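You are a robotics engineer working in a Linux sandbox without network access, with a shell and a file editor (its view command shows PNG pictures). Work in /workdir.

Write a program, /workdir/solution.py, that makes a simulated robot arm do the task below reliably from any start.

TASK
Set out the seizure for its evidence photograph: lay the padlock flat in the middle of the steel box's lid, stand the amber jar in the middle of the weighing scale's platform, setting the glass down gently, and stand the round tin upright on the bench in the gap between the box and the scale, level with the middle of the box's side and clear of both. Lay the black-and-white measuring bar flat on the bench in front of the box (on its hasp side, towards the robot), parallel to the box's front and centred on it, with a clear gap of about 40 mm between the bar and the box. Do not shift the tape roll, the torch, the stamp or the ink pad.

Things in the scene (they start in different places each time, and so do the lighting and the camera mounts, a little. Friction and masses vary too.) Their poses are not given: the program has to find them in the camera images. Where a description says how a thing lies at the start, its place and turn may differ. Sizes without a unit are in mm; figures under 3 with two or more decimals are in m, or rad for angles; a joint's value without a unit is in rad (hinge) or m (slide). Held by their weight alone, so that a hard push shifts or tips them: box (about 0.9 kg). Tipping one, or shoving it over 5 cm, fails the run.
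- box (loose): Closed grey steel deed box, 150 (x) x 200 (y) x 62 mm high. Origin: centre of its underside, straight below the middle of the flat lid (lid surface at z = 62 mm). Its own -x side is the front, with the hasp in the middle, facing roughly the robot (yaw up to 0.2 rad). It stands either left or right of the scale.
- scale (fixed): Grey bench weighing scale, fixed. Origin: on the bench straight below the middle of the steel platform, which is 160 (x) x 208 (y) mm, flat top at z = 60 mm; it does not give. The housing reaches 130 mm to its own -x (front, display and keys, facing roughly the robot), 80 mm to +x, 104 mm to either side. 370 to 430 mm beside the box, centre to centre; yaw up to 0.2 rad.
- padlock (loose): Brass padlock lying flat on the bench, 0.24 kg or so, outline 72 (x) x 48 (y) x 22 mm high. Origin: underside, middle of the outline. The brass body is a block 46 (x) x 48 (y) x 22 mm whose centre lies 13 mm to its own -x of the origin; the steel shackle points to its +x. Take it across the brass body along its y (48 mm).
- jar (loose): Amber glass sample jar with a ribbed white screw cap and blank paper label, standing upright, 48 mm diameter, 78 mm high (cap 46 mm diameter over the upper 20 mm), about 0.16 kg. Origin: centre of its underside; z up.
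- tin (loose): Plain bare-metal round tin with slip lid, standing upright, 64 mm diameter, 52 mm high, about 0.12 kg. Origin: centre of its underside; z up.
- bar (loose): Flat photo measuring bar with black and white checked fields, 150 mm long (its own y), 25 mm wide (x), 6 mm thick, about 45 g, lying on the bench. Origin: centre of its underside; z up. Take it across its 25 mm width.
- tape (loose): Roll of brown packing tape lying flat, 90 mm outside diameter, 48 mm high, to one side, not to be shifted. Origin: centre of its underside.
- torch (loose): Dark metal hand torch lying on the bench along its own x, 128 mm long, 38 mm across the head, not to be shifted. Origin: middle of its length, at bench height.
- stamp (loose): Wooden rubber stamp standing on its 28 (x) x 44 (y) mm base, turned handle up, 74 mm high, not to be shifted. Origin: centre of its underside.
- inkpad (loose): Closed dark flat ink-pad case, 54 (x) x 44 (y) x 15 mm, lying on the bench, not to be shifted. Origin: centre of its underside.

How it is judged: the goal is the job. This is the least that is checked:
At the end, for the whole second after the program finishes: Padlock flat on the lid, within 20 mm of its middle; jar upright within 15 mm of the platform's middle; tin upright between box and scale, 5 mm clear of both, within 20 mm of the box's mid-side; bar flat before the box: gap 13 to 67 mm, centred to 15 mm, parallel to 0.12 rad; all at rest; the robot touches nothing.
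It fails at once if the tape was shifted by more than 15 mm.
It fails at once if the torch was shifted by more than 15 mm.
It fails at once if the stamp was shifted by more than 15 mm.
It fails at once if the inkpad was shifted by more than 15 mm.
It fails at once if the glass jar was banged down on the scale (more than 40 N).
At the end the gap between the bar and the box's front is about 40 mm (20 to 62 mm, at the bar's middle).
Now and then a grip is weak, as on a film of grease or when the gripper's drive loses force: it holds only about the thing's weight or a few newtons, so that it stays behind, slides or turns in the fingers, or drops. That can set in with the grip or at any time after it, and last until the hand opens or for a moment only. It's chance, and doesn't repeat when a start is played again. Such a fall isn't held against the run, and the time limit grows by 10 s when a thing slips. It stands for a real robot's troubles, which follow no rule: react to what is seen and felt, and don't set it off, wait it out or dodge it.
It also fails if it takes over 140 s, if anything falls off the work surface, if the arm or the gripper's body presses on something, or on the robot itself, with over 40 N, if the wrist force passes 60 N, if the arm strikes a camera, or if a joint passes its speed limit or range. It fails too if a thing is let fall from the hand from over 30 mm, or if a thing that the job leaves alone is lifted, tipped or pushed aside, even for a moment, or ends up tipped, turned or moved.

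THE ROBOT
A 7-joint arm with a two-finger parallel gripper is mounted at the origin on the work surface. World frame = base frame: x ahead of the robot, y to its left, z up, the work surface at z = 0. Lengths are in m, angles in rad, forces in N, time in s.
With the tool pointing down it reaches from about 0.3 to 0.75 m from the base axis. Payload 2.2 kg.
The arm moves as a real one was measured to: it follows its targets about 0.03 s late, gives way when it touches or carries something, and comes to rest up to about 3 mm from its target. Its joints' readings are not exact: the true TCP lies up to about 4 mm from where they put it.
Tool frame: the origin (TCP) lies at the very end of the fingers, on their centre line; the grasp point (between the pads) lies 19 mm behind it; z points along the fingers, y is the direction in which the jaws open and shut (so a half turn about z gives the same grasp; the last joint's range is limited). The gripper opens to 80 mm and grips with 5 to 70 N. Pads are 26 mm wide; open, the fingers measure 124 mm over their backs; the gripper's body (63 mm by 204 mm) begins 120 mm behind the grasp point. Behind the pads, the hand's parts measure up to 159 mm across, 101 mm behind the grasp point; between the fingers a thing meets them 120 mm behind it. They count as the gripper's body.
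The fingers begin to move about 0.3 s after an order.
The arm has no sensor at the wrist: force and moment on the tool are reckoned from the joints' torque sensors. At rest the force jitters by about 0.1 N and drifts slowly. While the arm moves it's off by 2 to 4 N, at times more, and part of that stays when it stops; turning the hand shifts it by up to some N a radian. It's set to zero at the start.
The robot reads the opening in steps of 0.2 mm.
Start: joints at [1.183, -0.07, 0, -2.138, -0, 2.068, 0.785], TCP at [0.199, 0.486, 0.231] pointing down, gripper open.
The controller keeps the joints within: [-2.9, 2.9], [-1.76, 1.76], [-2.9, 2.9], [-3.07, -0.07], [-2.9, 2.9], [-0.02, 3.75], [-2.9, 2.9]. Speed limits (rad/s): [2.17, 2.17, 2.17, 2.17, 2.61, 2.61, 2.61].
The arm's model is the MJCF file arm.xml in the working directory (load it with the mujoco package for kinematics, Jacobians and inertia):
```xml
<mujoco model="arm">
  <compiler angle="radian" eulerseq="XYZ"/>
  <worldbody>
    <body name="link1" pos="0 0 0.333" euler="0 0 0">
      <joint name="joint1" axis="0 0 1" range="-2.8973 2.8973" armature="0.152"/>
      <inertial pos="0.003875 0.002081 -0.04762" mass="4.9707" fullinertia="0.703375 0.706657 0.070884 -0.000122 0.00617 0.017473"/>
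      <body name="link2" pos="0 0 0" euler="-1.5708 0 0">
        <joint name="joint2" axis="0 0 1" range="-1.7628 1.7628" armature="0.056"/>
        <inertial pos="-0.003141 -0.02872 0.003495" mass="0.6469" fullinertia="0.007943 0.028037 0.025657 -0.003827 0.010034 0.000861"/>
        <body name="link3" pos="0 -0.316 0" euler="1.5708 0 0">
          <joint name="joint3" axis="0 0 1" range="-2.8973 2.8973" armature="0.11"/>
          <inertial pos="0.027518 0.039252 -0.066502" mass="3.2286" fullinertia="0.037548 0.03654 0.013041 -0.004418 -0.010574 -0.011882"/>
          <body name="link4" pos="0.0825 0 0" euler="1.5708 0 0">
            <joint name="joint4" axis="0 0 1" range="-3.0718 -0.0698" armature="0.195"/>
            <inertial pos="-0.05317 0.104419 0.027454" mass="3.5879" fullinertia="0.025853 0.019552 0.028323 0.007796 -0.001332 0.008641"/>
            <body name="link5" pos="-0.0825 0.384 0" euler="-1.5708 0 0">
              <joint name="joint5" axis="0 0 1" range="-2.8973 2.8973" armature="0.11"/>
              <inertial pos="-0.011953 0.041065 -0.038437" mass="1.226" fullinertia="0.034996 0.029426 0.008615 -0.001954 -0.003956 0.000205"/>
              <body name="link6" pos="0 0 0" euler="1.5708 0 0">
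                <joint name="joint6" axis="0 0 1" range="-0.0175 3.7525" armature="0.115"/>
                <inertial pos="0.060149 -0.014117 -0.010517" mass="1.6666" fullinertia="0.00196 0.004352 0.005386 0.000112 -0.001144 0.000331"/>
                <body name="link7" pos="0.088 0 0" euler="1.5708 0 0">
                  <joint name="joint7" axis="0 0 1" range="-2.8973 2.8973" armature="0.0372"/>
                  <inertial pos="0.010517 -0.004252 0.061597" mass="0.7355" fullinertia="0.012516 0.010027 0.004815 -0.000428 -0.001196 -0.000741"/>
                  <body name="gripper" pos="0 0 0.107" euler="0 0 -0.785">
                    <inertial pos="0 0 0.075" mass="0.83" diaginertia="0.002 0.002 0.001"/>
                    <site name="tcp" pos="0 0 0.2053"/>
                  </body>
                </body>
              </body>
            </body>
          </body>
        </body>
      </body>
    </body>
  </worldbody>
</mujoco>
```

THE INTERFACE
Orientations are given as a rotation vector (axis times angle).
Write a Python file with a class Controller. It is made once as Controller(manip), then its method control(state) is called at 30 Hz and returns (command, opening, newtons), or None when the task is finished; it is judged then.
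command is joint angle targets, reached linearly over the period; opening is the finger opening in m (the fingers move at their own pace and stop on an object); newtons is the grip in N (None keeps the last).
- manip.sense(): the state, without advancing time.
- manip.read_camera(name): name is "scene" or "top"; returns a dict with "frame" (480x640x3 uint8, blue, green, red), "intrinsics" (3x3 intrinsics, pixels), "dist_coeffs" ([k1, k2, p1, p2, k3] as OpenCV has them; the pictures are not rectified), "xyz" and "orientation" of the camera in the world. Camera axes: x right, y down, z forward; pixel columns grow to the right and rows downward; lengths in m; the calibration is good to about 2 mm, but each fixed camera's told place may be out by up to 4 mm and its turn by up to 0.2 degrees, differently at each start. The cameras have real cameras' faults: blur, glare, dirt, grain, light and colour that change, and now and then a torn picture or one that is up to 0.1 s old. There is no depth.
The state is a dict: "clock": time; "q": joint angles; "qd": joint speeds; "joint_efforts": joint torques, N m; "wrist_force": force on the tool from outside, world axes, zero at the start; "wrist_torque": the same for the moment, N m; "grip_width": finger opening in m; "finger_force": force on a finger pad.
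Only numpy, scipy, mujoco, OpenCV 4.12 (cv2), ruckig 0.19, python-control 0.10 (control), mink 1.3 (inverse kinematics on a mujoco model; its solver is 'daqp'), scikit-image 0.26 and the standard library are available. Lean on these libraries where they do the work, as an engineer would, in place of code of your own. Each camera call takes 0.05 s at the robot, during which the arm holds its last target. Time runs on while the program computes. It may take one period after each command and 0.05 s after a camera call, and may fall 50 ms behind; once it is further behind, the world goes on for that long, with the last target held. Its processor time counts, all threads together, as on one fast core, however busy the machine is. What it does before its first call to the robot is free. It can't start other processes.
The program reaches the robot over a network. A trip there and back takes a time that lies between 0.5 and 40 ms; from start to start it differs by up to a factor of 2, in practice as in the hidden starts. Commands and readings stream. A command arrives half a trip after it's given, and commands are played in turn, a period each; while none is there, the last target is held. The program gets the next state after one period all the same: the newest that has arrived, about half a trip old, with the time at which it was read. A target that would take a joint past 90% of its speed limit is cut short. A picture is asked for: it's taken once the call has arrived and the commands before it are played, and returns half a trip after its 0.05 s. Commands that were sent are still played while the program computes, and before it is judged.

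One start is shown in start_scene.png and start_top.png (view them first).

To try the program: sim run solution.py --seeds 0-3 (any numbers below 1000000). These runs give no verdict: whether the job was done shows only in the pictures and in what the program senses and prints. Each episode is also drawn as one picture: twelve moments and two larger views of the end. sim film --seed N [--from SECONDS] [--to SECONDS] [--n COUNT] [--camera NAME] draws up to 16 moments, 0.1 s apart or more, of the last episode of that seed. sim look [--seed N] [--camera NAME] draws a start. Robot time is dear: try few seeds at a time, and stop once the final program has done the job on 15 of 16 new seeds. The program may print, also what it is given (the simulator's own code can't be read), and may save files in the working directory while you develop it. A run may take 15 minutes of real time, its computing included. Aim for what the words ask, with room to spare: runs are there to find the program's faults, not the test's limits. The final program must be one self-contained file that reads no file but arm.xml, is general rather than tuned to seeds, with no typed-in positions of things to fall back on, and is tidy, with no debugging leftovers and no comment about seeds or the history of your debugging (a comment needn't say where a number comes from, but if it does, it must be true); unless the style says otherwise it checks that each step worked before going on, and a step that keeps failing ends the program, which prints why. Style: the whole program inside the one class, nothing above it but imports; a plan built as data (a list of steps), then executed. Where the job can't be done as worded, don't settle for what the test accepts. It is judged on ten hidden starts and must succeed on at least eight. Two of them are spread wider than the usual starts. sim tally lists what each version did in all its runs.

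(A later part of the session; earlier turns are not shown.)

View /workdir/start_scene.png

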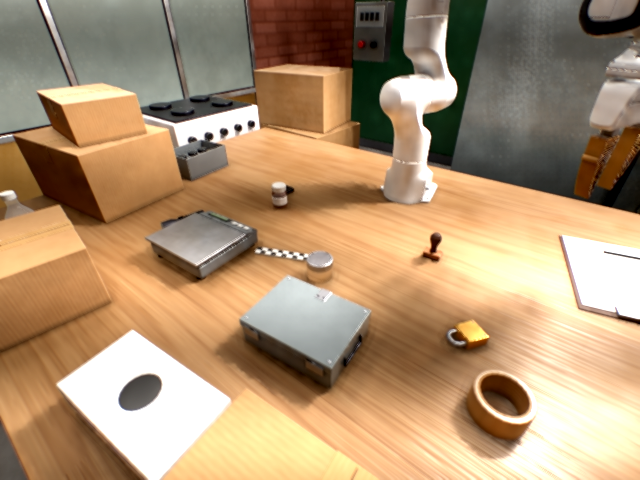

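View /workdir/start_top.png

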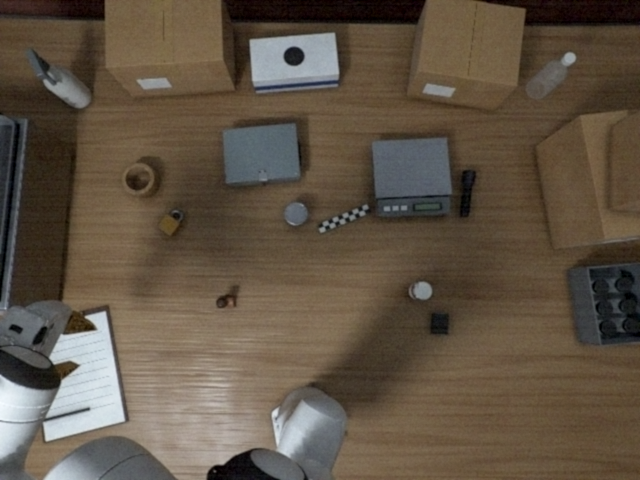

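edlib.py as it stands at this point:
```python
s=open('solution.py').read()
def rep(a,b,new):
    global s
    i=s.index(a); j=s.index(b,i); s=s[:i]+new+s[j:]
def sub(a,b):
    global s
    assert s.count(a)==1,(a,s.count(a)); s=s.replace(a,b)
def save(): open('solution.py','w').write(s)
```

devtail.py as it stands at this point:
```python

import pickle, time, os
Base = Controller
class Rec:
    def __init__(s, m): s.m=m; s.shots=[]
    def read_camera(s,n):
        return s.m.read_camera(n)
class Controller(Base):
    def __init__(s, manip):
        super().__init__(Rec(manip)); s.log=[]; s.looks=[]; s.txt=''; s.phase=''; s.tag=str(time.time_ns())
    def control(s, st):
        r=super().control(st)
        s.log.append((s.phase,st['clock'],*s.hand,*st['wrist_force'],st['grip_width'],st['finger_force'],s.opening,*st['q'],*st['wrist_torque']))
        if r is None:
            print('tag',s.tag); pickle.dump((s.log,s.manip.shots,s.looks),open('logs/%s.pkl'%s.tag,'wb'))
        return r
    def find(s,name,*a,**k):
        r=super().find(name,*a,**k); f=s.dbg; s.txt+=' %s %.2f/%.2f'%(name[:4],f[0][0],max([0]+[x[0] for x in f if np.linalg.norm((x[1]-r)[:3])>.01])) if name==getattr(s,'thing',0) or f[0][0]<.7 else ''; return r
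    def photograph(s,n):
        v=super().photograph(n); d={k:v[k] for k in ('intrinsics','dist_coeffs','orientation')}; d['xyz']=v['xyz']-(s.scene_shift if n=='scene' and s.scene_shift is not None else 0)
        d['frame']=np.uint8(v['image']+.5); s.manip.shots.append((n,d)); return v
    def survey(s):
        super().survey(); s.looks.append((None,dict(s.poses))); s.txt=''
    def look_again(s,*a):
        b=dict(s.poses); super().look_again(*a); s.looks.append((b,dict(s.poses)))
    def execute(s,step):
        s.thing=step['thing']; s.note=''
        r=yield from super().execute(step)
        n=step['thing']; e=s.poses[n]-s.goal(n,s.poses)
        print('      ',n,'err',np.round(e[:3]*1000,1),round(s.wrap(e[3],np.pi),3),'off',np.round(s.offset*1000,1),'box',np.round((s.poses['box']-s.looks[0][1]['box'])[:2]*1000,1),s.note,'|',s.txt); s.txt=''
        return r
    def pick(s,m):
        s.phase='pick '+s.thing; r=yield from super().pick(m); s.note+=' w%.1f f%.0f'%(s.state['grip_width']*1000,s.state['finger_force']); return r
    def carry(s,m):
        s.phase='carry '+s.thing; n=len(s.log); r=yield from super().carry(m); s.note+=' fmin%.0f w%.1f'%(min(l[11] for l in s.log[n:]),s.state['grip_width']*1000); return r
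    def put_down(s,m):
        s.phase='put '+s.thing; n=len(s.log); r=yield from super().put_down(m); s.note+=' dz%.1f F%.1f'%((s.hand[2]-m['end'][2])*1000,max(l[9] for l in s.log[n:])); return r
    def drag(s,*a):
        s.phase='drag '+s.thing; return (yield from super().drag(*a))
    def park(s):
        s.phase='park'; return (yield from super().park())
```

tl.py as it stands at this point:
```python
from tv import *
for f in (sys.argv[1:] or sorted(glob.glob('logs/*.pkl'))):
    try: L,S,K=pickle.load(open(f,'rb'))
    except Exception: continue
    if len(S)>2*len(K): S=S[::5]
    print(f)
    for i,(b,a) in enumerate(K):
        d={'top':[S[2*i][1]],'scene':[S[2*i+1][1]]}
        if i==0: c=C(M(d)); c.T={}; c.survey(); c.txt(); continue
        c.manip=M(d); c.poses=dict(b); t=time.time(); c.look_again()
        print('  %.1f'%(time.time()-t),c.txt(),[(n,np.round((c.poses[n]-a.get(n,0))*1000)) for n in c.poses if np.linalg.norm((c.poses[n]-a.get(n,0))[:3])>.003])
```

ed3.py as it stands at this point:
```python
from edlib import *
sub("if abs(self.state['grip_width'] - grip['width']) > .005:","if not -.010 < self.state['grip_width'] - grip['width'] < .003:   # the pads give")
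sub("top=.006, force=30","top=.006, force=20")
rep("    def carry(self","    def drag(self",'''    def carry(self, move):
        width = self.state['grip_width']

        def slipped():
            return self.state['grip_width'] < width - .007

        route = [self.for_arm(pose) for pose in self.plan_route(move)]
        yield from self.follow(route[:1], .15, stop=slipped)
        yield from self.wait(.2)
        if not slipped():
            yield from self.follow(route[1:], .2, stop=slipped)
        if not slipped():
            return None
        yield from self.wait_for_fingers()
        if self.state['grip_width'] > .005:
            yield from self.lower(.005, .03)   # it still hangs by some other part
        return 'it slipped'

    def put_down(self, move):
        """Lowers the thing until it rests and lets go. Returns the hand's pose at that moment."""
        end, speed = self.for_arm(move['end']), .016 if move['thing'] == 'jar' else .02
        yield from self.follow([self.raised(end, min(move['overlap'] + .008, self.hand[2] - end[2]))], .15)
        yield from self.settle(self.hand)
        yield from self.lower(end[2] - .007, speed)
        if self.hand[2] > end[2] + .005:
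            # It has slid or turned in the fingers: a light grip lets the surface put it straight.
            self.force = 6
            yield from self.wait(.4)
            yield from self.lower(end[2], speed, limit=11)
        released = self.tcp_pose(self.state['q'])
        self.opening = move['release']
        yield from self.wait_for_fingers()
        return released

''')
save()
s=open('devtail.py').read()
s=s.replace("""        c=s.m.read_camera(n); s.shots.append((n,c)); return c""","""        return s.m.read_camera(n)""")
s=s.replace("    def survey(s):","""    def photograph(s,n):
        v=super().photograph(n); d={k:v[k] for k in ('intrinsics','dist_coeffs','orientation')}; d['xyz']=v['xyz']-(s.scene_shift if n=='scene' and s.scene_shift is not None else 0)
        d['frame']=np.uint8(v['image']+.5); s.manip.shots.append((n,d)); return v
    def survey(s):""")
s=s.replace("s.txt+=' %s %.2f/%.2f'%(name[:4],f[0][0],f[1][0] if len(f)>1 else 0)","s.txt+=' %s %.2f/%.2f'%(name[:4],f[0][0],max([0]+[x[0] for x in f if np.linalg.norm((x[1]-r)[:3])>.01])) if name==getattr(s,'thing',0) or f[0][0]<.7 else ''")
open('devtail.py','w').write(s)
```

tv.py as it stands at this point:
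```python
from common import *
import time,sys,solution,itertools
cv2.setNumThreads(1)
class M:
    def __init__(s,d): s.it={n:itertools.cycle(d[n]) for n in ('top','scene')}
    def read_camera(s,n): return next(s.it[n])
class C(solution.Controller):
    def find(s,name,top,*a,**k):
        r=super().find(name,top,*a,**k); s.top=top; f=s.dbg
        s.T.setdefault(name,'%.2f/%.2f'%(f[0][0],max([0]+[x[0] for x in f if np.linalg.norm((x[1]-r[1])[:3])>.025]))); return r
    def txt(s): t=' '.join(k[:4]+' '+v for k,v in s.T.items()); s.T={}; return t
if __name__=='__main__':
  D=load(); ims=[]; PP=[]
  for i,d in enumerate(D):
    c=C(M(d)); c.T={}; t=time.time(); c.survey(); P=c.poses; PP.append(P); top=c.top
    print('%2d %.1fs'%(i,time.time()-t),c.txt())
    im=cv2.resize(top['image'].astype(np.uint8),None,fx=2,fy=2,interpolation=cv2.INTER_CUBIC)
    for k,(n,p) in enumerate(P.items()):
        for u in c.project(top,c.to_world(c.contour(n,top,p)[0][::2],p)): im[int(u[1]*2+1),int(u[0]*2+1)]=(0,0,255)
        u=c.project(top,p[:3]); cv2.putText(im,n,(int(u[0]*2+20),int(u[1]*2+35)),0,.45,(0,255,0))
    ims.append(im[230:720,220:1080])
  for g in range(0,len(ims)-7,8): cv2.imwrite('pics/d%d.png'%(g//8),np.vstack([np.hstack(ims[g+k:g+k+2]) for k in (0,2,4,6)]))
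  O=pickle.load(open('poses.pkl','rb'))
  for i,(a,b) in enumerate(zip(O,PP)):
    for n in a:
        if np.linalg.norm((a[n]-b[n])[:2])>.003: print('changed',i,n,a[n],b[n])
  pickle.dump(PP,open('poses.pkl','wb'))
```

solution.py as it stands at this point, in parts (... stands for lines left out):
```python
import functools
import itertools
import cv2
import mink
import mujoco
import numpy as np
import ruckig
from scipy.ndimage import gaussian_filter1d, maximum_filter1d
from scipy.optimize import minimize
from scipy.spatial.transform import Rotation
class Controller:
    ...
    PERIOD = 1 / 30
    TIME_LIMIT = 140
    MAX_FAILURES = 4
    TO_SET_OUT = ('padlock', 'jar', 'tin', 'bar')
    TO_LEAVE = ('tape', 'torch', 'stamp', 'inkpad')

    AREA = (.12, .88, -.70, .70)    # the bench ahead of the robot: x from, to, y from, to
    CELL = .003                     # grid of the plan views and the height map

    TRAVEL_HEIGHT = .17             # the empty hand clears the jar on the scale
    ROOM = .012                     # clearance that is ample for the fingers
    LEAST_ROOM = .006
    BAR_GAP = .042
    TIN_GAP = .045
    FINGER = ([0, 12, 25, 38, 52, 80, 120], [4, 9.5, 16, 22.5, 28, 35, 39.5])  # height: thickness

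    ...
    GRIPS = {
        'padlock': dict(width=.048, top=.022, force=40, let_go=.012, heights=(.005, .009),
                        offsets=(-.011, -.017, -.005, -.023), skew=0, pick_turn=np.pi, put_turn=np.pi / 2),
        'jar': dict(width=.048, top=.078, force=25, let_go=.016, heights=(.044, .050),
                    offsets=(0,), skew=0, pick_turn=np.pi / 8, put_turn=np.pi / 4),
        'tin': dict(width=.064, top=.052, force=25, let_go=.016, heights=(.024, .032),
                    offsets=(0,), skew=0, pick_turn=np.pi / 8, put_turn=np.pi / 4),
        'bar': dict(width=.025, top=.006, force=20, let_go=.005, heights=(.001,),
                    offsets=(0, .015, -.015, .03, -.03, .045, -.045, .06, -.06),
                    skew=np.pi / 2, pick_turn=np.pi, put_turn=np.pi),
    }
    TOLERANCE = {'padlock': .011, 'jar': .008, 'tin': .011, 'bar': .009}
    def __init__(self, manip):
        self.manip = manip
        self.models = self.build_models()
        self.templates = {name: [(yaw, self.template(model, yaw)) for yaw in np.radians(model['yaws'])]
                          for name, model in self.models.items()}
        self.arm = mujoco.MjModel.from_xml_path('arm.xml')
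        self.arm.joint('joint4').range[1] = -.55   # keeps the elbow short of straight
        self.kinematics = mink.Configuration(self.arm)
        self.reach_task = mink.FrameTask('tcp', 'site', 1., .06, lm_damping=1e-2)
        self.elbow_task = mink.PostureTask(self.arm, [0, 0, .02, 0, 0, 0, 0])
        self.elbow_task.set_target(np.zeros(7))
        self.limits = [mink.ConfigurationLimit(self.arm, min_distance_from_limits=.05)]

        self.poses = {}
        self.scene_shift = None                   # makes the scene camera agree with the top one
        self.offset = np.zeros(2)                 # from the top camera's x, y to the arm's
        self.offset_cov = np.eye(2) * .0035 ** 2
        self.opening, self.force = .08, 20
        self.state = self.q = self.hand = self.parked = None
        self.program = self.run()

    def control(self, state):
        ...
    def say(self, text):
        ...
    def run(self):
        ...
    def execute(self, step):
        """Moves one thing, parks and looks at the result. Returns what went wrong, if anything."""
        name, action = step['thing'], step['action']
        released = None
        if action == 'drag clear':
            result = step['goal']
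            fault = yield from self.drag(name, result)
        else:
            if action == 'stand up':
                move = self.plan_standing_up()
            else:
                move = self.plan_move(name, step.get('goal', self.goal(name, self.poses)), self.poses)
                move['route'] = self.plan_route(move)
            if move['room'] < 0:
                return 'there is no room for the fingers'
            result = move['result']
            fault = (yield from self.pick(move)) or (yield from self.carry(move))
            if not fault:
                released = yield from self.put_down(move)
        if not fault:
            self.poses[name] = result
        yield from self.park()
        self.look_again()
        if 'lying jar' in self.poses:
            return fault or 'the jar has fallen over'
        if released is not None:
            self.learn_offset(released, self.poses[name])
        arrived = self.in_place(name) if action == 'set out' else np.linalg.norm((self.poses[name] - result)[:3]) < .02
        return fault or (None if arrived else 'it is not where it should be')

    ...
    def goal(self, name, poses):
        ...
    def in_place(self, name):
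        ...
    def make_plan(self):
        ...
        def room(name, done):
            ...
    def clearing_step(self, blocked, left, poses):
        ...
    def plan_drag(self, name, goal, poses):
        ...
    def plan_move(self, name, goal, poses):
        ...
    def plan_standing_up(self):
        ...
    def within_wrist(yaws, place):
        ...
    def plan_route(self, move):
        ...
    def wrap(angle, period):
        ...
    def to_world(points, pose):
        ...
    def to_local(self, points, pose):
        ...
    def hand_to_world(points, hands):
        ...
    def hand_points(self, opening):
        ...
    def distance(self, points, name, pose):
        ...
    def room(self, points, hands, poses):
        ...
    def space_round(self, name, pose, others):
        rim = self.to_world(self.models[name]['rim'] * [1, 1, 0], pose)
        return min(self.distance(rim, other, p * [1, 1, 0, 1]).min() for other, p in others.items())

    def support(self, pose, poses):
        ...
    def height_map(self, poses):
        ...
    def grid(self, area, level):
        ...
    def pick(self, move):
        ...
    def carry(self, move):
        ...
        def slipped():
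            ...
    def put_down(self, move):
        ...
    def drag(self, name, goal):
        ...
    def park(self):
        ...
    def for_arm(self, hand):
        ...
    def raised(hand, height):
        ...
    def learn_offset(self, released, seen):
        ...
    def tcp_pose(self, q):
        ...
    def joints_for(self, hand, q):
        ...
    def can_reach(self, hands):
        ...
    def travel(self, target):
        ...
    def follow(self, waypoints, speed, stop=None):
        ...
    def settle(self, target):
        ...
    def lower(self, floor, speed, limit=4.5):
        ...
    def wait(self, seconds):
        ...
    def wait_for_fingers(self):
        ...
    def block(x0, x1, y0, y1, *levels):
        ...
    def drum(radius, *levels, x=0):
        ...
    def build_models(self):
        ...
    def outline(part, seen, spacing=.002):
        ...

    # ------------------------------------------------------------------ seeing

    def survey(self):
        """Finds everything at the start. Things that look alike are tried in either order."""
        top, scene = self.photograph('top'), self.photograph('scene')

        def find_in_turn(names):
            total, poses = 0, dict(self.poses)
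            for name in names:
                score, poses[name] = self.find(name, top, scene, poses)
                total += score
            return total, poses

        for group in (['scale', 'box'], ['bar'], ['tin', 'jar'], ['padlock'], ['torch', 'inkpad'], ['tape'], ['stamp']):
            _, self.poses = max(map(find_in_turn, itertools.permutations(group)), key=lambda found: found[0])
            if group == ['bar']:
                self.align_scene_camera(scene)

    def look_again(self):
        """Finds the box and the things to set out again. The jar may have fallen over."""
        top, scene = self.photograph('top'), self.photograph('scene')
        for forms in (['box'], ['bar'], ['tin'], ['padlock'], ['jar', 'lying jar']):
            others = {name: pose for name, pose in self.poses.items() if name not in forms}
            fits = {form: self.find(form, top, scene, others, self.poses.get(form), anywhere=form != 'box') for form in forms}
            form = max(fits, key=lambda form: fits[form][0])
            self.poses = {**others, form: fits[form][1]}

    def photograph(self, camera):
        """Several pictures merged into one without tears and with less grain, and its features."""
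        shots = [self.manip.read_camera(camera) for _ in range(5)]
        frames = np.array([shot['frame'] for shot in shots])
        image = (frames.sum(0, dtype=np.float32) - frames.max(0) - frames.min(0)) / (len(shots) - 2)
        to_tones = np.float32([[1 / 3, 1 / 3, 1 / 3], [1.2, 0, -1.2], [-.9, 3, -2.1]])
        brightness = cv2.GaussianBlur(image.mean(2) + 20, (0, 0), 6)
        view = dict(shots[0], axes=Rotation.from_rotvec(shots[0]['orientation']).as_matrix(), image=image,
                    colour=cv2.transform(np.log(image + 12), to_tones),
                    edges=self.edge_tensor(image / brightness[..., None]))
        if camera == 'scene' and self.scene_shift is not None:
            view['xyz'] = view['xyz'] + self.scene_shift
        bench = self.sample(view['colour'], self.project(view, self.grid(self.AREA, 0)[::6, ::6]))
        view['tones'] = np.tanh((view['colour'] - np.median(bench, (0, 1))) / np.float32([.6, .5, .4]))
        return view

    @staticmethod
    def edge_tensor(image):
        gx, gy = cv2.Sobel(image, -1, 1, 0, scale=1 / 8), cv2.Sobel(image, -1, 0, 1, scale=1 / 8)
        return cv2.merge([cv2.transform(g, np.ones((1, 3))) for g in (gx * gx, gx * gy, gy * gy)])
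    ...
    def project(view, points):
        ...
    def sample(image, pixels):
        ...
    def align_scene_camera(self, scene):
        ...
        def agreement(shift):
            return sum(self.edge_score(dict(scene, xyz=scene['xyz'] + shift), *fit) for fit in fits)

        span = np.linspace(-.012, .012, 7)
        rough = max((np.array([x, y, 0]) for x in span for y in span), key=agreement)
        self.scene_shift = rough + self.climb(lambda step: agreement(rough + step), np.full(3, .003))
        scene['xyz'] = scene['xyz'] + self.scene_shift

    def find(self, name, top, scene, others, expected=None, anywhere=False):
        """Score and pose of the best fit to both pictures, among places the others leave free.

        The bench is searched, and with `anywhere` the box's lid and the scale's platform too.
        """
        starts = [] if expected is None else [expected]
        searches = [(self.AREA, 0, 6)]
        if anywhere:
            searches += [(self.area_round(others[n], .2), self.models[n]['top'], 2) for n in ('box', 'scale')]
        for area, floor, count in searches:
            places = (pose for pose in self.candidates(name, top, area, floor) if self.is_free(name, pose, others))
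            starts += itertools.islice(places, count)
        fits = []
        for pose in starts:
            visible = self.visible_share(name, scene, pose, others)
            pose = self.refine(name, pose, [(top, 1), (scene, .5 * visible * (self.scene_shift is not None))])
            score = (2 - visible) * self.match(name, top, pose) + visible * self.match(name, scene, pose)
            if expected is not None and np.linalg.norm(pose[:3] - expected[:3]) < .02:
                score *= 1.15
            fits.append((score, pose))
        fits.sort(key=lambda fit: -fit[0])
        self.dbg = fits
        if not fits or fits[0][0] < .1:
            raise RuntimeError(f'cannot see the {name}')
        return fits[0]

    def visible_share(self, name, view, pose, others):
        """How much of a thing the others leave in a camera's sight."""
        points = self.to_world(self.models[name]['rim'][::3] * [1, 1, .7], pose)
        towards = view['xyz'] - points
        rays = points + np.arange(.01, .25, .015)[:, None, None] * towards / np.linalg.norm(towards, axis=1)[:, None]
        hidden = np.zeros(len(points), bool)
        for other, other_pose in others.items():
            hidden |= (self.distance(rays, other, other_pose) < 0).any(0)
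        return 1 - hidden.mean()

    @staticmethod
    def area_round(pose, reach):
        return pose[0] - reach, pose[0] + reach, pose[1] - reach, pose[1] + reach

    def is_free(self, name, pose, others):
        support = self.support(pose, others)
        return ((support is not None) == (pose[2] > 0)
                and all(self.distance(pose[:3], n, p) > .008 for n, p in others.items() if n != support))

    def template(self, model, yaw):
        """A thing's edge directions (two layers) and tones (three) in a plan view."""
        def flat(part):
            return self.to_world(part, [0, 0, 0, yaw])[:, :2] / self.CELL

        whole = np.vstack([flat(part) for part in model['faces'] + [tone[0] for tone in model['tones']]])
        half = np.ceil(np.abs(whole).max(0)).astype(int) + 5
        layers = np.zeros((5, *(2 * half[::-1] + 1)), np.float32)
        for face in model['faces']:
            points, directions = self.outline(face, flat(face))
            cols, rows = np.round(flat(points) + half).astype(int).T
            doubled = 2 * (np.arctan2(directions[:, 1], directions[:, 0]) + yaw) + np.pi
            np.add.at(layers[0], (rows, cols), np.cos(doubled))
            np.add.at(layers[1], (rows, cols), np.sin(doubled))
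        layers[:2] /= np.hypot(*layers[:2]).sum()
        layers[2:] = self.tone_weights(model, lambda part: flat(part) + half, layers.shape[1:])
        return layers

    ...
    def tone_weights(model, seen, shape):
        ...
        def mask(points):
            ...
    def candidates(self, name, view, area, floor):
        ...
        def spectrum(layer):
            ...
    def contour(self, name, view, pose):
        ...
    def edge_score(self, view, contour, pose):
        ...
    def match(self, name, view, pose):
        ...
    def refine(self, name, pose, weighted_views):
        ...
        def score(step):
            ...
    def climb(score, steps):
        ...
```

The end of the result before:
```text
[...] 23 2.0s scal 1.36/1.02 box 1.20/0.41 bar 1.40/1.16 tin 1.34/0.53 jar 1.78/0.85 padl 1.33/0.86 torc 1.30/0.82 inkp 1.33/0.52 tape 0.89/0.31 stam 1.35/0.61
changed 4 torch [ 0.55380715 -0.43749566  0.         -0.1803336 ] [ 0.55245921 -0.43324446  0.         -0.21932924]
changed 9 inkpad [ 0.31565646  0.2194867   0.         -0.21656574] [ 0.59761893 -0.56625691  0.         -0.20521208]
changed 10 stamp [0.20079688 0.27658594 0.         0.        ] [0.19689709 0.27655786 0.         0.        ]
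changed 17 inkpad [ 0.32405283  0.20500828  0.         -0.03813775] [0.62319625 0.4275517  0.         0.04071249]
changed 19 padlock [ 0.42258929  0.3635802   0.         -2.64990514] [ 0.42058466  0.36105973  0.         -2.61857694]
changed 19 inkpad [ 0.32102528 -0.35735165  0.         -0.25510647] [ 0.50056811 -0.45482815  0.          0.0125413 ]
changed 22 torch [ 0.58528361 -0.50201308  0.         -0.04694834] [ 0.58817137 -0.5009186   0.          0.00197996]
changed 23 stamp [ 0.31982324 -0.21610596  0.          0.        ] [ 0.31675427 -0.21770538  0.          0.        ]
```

```bash
cd /workdir; cat > ed5.py <<'E'
from edlib import *
rep("    def is_free(self","    def template(",'''    def is_free(self, name, pose, others):
        """Whether a thing could rest at a pose. Flat things may reach under the scale's edge."""
        support = self.support(pose, others)
        beside = {n: p for n, p in others.items() if n != support}
        loose = {n: p for n, p in beside.items() if n not in ('box', 'scale')}
        return ((support is not None) == (pose[2] > 0)
                and all(self.distance(pose[:3], n, p) > .008 for n, p in beside.items())
                and self.space_round(name, pose, loose) > -.008)

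''')
sub("return min(self.distance(rim, other, p * [1, 1, 0, 1]).min() for other, p in others.items())",
    "return min((self.distance(rim, other, p * [1, 1, 0, 1]).min() for other, p in others.items()), default=np.inf)")
rep("        def find_in_turn","    def photograph",'''        def find_in_turn(names):
            scores, poses = dict(self.scores), dict(self.poses)
            for name in names:
                scores[name], poses[name] = self.find(name, views, poses)
            return scores, poses

        for group in (['scale', 'box'], ['bar'], ['tin', 'jar'], ['padlock'], ['torch', 'inkpad'], ['tape'], ['stamp']):
            self.scores, self.poses = max(map(find_in_turn, itertools.permutations(group)),
                                          key=lambda found: sum(found[0].values()))
            if group == ['bar']:
                self.align_scene_camera(views[1])
        for name in ('scale', 'box', *self.TO_SET_OUT):
            self.require_seen(name)

    def look_again(self, handled):
        """Searches for the thing just handled, and for any other that is no longer where it was."""
        views = self.photograph('top'), self.photograph('scene')
        for name in ('box', *sorted(self.TO_SET_OUT, key=handled.__eq__)):
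            forms = ('jar', 'lying jar') if name == 'jar' else (name,)
            others = {other: pose for other, pose in self.poses.items() if other not in forms}
            if name != handled and name in self.poses:
                score, pose = self.fit(name, views, others, self.poses[name])
                if score > .75 * self.scores[name]:
                    self.poses[name] = pose
                    continue
            fits = {form: self.find(form, views, others, self.poses.get(form), anywhere=name != 'box') for form in forms}
            form = max(forms, key=lambda form: fits[form][0])
            self.scores[form], pose = fits[form]
            self.poses = {**others, form: pose}
            self.require_seen(form)

    def require_seen(self, name):
        if self.scores[name] < self.LEAST_SCORE:
            raise RuntimeError(f'the {name} cannot be made out in the pictures')

''')
sub("""either order.\"\"\"
        top, scene = self""","""either order.\"\"\"
        views = self""")
rep("    def find(self","    def visible_share",'''    def find(self, name, views, others, expected=None, anywhere=False):
        """Score and pose of the best fit to both pictures, among places the others leave free.

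        The bench is searched, and with `anywhere` the box's lid and the scale's platform too.
        """
        starts = [] if expected is None else [expected]
        searches = [(self.AREA, 0, 6)]
        if anywhere:
            searches += [(self.area_round(others[n], .2), self.models[n]['top'], 2) for n in ('box', 'scale')]
        for area, floor, count in searches:
            places = (pose for pose in self.candidates(name, views[0], area, floor) if self.is_free(name, pose, others))
            starts += itertools.islice(places, count)
        fits = [self.fit(name, views, others, pose) for pose in starts]
        if expected is not None:
            fits = [(score + .2 * (np.linalg.norm((pose - expected)[:3]) < .02), pose) for score, pose in fits]
        self.dbg = sorted(fits, key=lambda fit: -fit[0])
        return max(fits, key=lambda fit: fit[0])

    def fit(self, name, views, others, pose):
        """Score and exact pose of a thing near a rough pose. The scene camera counts as far as it sees it."""
        top, scene = views
        visible = self.visible_share(name, scene, pose, others)
        aligned = self.scene_shift is not None
        pose = self.refine(name, pose, [(top, 1), (scene, .5 * visible * aligned)])
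        return (2 - visible) * self.match(name, top, pose) + visible * self.match(name, scene, pose), pose

''')
sub("        self.poses = {}\n","        self.poses, self.scores = {}, {}\n")
sub("self.look_again()","self.look_again(name)")
sub("    TRAVEL_HEIGHT =","    LEAST_SCORE = .35               # a fit below this is not believed\n\n    TRAVEL_HEIGHT =")
sub("height map\n\n    LEAST_SCORE","height map\n    LEAST_SCORE")
save()
E
python ed5.py; sed -i 's/def find(s,name,top,\*a,\*\*k)/def find(s,name,views,*a,**k)/; s/super().find(name,top,\*a,\*\*k); s.top=top/super().find(name,views,*a,**k); s.top=views[0]/' tv.py
python - <<'E'
s=open('tl.py').read()
s=s.replace("t=time.time(); c.look_again()","t=time.time(); h=H[i-1]; c.look_again(h)").replace("    print(f)\n","    print(f); H=[L[j-1][0].split()[1] for j in range(1,len(L)) if L[j][0]=='park' and L[j-1][0]!='park']\n")
open('tl.py','w').write(s)
s=open('devtail.py').read()
s=s.replace("(x[1]-r)[:3]","(x[1]-r[1])[:3]").replace("if name==getattr(s,'thing',0) or f[0][0]<.7 else ''","").replace("n=step['thing']; e=s.poses[n]-","n=step['thing']; e=s.poses.get(n,s.poses.get('lying jar'))-")
open('devtail.py','w').write(s)
E
export OMP_NUM_THREADS=1; python tv.py > a.txt & python tl.py; wait; cat a.txt
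```

```text
logs/1799218512674058637.pkl
  0.8 padl 1.34/1.07 []
  1.0 jar 1.77/0.72 lyin 0.77/0.64 []
  0.4 tin 1.87/0.40 []
  0.8 bar 1.80/1.26 []
logs/1799218512777548946.pkl
  0.8 padl 1.25/0.98 []
  0.9 jar 1.07/0.73 lyin 0.61/0.59 []
  0.3 tin 1.58/0.40 []
  0.9 bar 1.61/1.12 []
logs/1799218686788406842.pkl
  0.8 padl 1.14/0.87 []
  0.9 jar 1.28/0.68 lyin 0.81/0.69 []
  0.2 tin 1.92/0.30 []
  0.5 bar 1.68/1.13 []
  0.5 bar 1.39/0.90 []
logs/1799218686899225287.pkl
  0.5 padl 1.50/1.22 []
  0.6 jar 0.99/0.75 lyin 0.86/0.64 []
  0.2 tin 1.82/0.40 []
  0.5 bar 1.41/0.95 []
logs/1799218686937703084.pkl
  0.6 padl 1.11/0.51 []
  0.6 jar 1.58/0.69 lyin 0.79/0.71 []
  0.3 tin 1.87/0.58 []
  0.3 tin 1.38/0.58 []
  0.5 bar 1.98/1.36 []
  0.5 bar 1.72/1.15 []
logs/1799218687029180496.pkl
  0.6 padl 1.35/0.99 []
  0.9 jar 1.31/0.86 lyin 0.89/0.69 []
  0.3 tin 1.71/0.41 []
  0.5 bar 1.59/1.16 []
logs/1799218758847675729.pkl
  0.5 padl 1.47/1.08 []
  0.6 jar 1.24/0.84 lyin 0.85/0.66 []
  0.2 tin 1.71/0.38 []
  0.5 bar 1.85/1.29 []
 0 3.0s scal 1.53/1.19 box 1.12/0.36 bar 1.33/1.10 tin 1.58/0.81 jar 1.89/0.72 padl 1.25/0.91 torc 1.22/0.91 inkp 1.24/0.62 tape 0.91/0.28 stam 1.15/0.86
 1 3.0s scal 1.94/1.15 box 1.30/0.72 bar 1.26/1.03 tin 1.34/0.82 jar 1.77/0.37 padl 1.37/0.98 torc 1.05/0.77 inkp 1.17/0.57 tape 0.79/0.29 stam 1.29/0.61
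 2 2.8s scal 1.97/1.17 box 1.34/0.73 bar 1.13/0.88 tin 1.45/0.71 jar 2.00/0.57 padl 1.20/0.66 torc 1.22/0.88 inkp 1.17/0.51 tape 0.63/0.33 stam 1.41/0.77
 3 2.9s scal 1.84/1.33 box 1.11/0.30 bar 0.66/0.54 tin 1.52/0.69 jar 1.52/0.40 padl 1.15/0.54 torc 1.13/0.83 inkp 0.99/0.44 tape 0.99/0.25 stam 1.43/0.60
 4 2.7s scal 1.90/1.11 box 1.30/0.45 bar 1.65/1.38 tin 1.67/0.81 jar 1.94/0.64 padl 1.35/0.97 torc 0.68/0.62 inkp 1.29/0.56 tape 0.83/0.30 stam 1.39/0.78
 5 2.9s scal 1.98/1.12 box 1.40/0.83 bar 0.91/0.72 tin 1.24/0.58 jar 1.74/0.36 padl 1.22/0.63 torc 1.22/0.91 inkp 1.05/0.57 tape 1.02/0.23 stam 1.40/0.54
 6 3.1s scal 2.12/1.26 box 1.23/0.32 bar 1.11/0.90 tin 1.37/0.74 jar 1.62/0.49 padl 1.14/0.78 torc 1.26/0.96 inkp 1.33/0.47 tape 0.91/0.26 stam 1.58/0.56
 7 3.1s scal 2.05/1.17 box 1.20/0.35 bar 1.13/0.90 tin 1.51/0.72 jar 1.69/0.43 padl 1.08/0.72 torc 1.25/0.96 inkp 1.08/0.41 tape 0.93/0.22 stam 1.53/0.60
 8 3.1s scal 1.86/1.16 box 1.36/0.71 bar 0.61/0.49 tin 1.46/0.61 jar 1.76/0.38 padl 1.13/0.74 torc 1.23/0.93 inkp 1.02/0.49 tape 1.00/0.24 stam 1.27/0.60
 9 3.0s scal 1.68/1.15 box 1.03/0.35 bar 0.67/0.51 tin 1.38/0.49 jar 1.51/0.31 padl 1.12/0.59 torc 1.16/0.80 inkp 0.79/0.46 tape 0.77/0.18 stam 1.40/0.52
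10 2.9s scal 1.79/1.17 box 1.28/0.78 bar 0.97/0.76 tin 1.15/0.85 jar 2.06/0.53 padl 1.05/0.53 torc 1.14/0.85 inkp 0.83/0.60 tape 1.08/0.27 stam 0.92/0.71
11 2.2s scal 2.06/1.20 box 1.29/0.31 bar 1.54/1.20 tin 1.49/0.71 jar 1.74/0.40 padl 1.29/0.47 torc 1.12/0.84 inkp 1.17/0.43 tape 0.82/0.28 stam 1.19/0.66
12 2.1s scal 1.93/1.09 box 1.19/0.58 bar 0.76/0.64 tin 1.47/0.67 jar 1.71/0.64 padl 1.02/0.48 torc 0.97/0.75 inkp 1.25/0.47 tape 0.76/0.30 stam 1.10/0.73
13 2.1s scal 1.85/1.04 box 1.22/0.72 bar 0.80/0.62 tin 1.52/0.59 jar 1.73/0.49 padl 1.13/0.60 torc 0.88/0.84 inkp 1.02/0.70 tape 0.74/0.25 stam 1.25/0.58
14 2.6s scal 1.98/1.14 box 1.25/0.71 bar 1.05/0.81 tin 1.65/0.66 jar 1.88/0.70 padl 1.38/1.03 torc 1.28/0.87 inkp 1.27/0.69 tape 0.96/0.29 stam 1.09/0.76
15 2.2s scal 1.66/1.17 box 1.23/0.33 bar 1.87/1.49 tin 1.54/0.73 jar 1.76/0.59 padl 1.26/0.96 torc 1.27/0.94 inkp 1.43/0.57 tape 0.90/0.27 stam 1.57/0.58
16 2.2s scal 1.61/0.96 box 0.92/0.47 bar 0.95/0.85 tin 1.54/0.68 jar 1.61/0.55 padl 1.31/0.46 torc 1.06/0.78 inkp 0.95/0.46 tape 0.77/0.26 stam 1.13/0.58
17 2.0s scal 1.85/1.25 box 1.20/0.63 bar 0.85/0.68 tin 1.40/0.49 jar 1.72/0.39 padl 1.25/0.91 torc 1.32/0.94 inkp 0.76/0.53 tape 0.71/0.22 stam 1.12/0.71
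18 2.3s scal 1.51/1.11 box 1.26/0.24 bar 0.88/0.70 tin 1.25/0.74 jar 1.57/0.40 padl 1.40/1.03 torc 1.08/0.78 inkp 0.98/0.41 tape 0.93/0.27 stam 1.51/0.57
19 2.2s scal 2.02/1.07 box 1.33/0.83 bar 1.63/1.20 tin 1.40/0.57 jar 1.48/0.47 padl 1.20/0.77 torc 1.28/0.97 inkp 0.93/0.35 tape 0.81/0.29 stam 1.39/0.54
20 2.7s scal 1.64/1.47 box 1.45/0.95 bar 0.69/0.61 tin 2.06/0.51 jar 1.80/0.58 padl 1.41/1.02 torc 1.25/0.97 inkp 0.91/0.55 tape 1.06/0.26 stam 1.54/0.68
21 2.1s scal 1.87/1.36 box 1.32/0.61 bar 1.54/1.22 tin 1.63/0.86 jar 1.95/0.83 padl 1.42/0.93 torc 1.15/0.75 inkp 1.22/0.67 tape 0.72/0.32 stam 1.34/1.15
22 2.2s scal 1.63/0.91 box 0.99/0.30 bar 1.77/1.39 tin 1.65/0.81 jar 1.90/0.70 padl 1.16/0.80 torc 0.93/0.76 inkp 0.97/0.67 tape 0.84/0.24 stam 1.46/0.58
23 2.5s scal 1.36/1.02 box 1.20/0.41 bar 1.40/1.16 tin 1.34/0.53 jar 1.78/0.85 padl 1.33/0.86 torc 1.30/0.82 inkp 1.33/0.49 tape 0.89/0.31 stam 1.35/0.61
changed 17 inkpad [0.62319625 0.4275517  0.         0.04071249] [ 0.32453692  0.20485973  0.         -0.02471146]
changed 19 inkpad [ 0.50056811 -0.45482815  0.          0.0125413 ] [ 0.32116241 -0.35748812  0.         -0.25869174]
```

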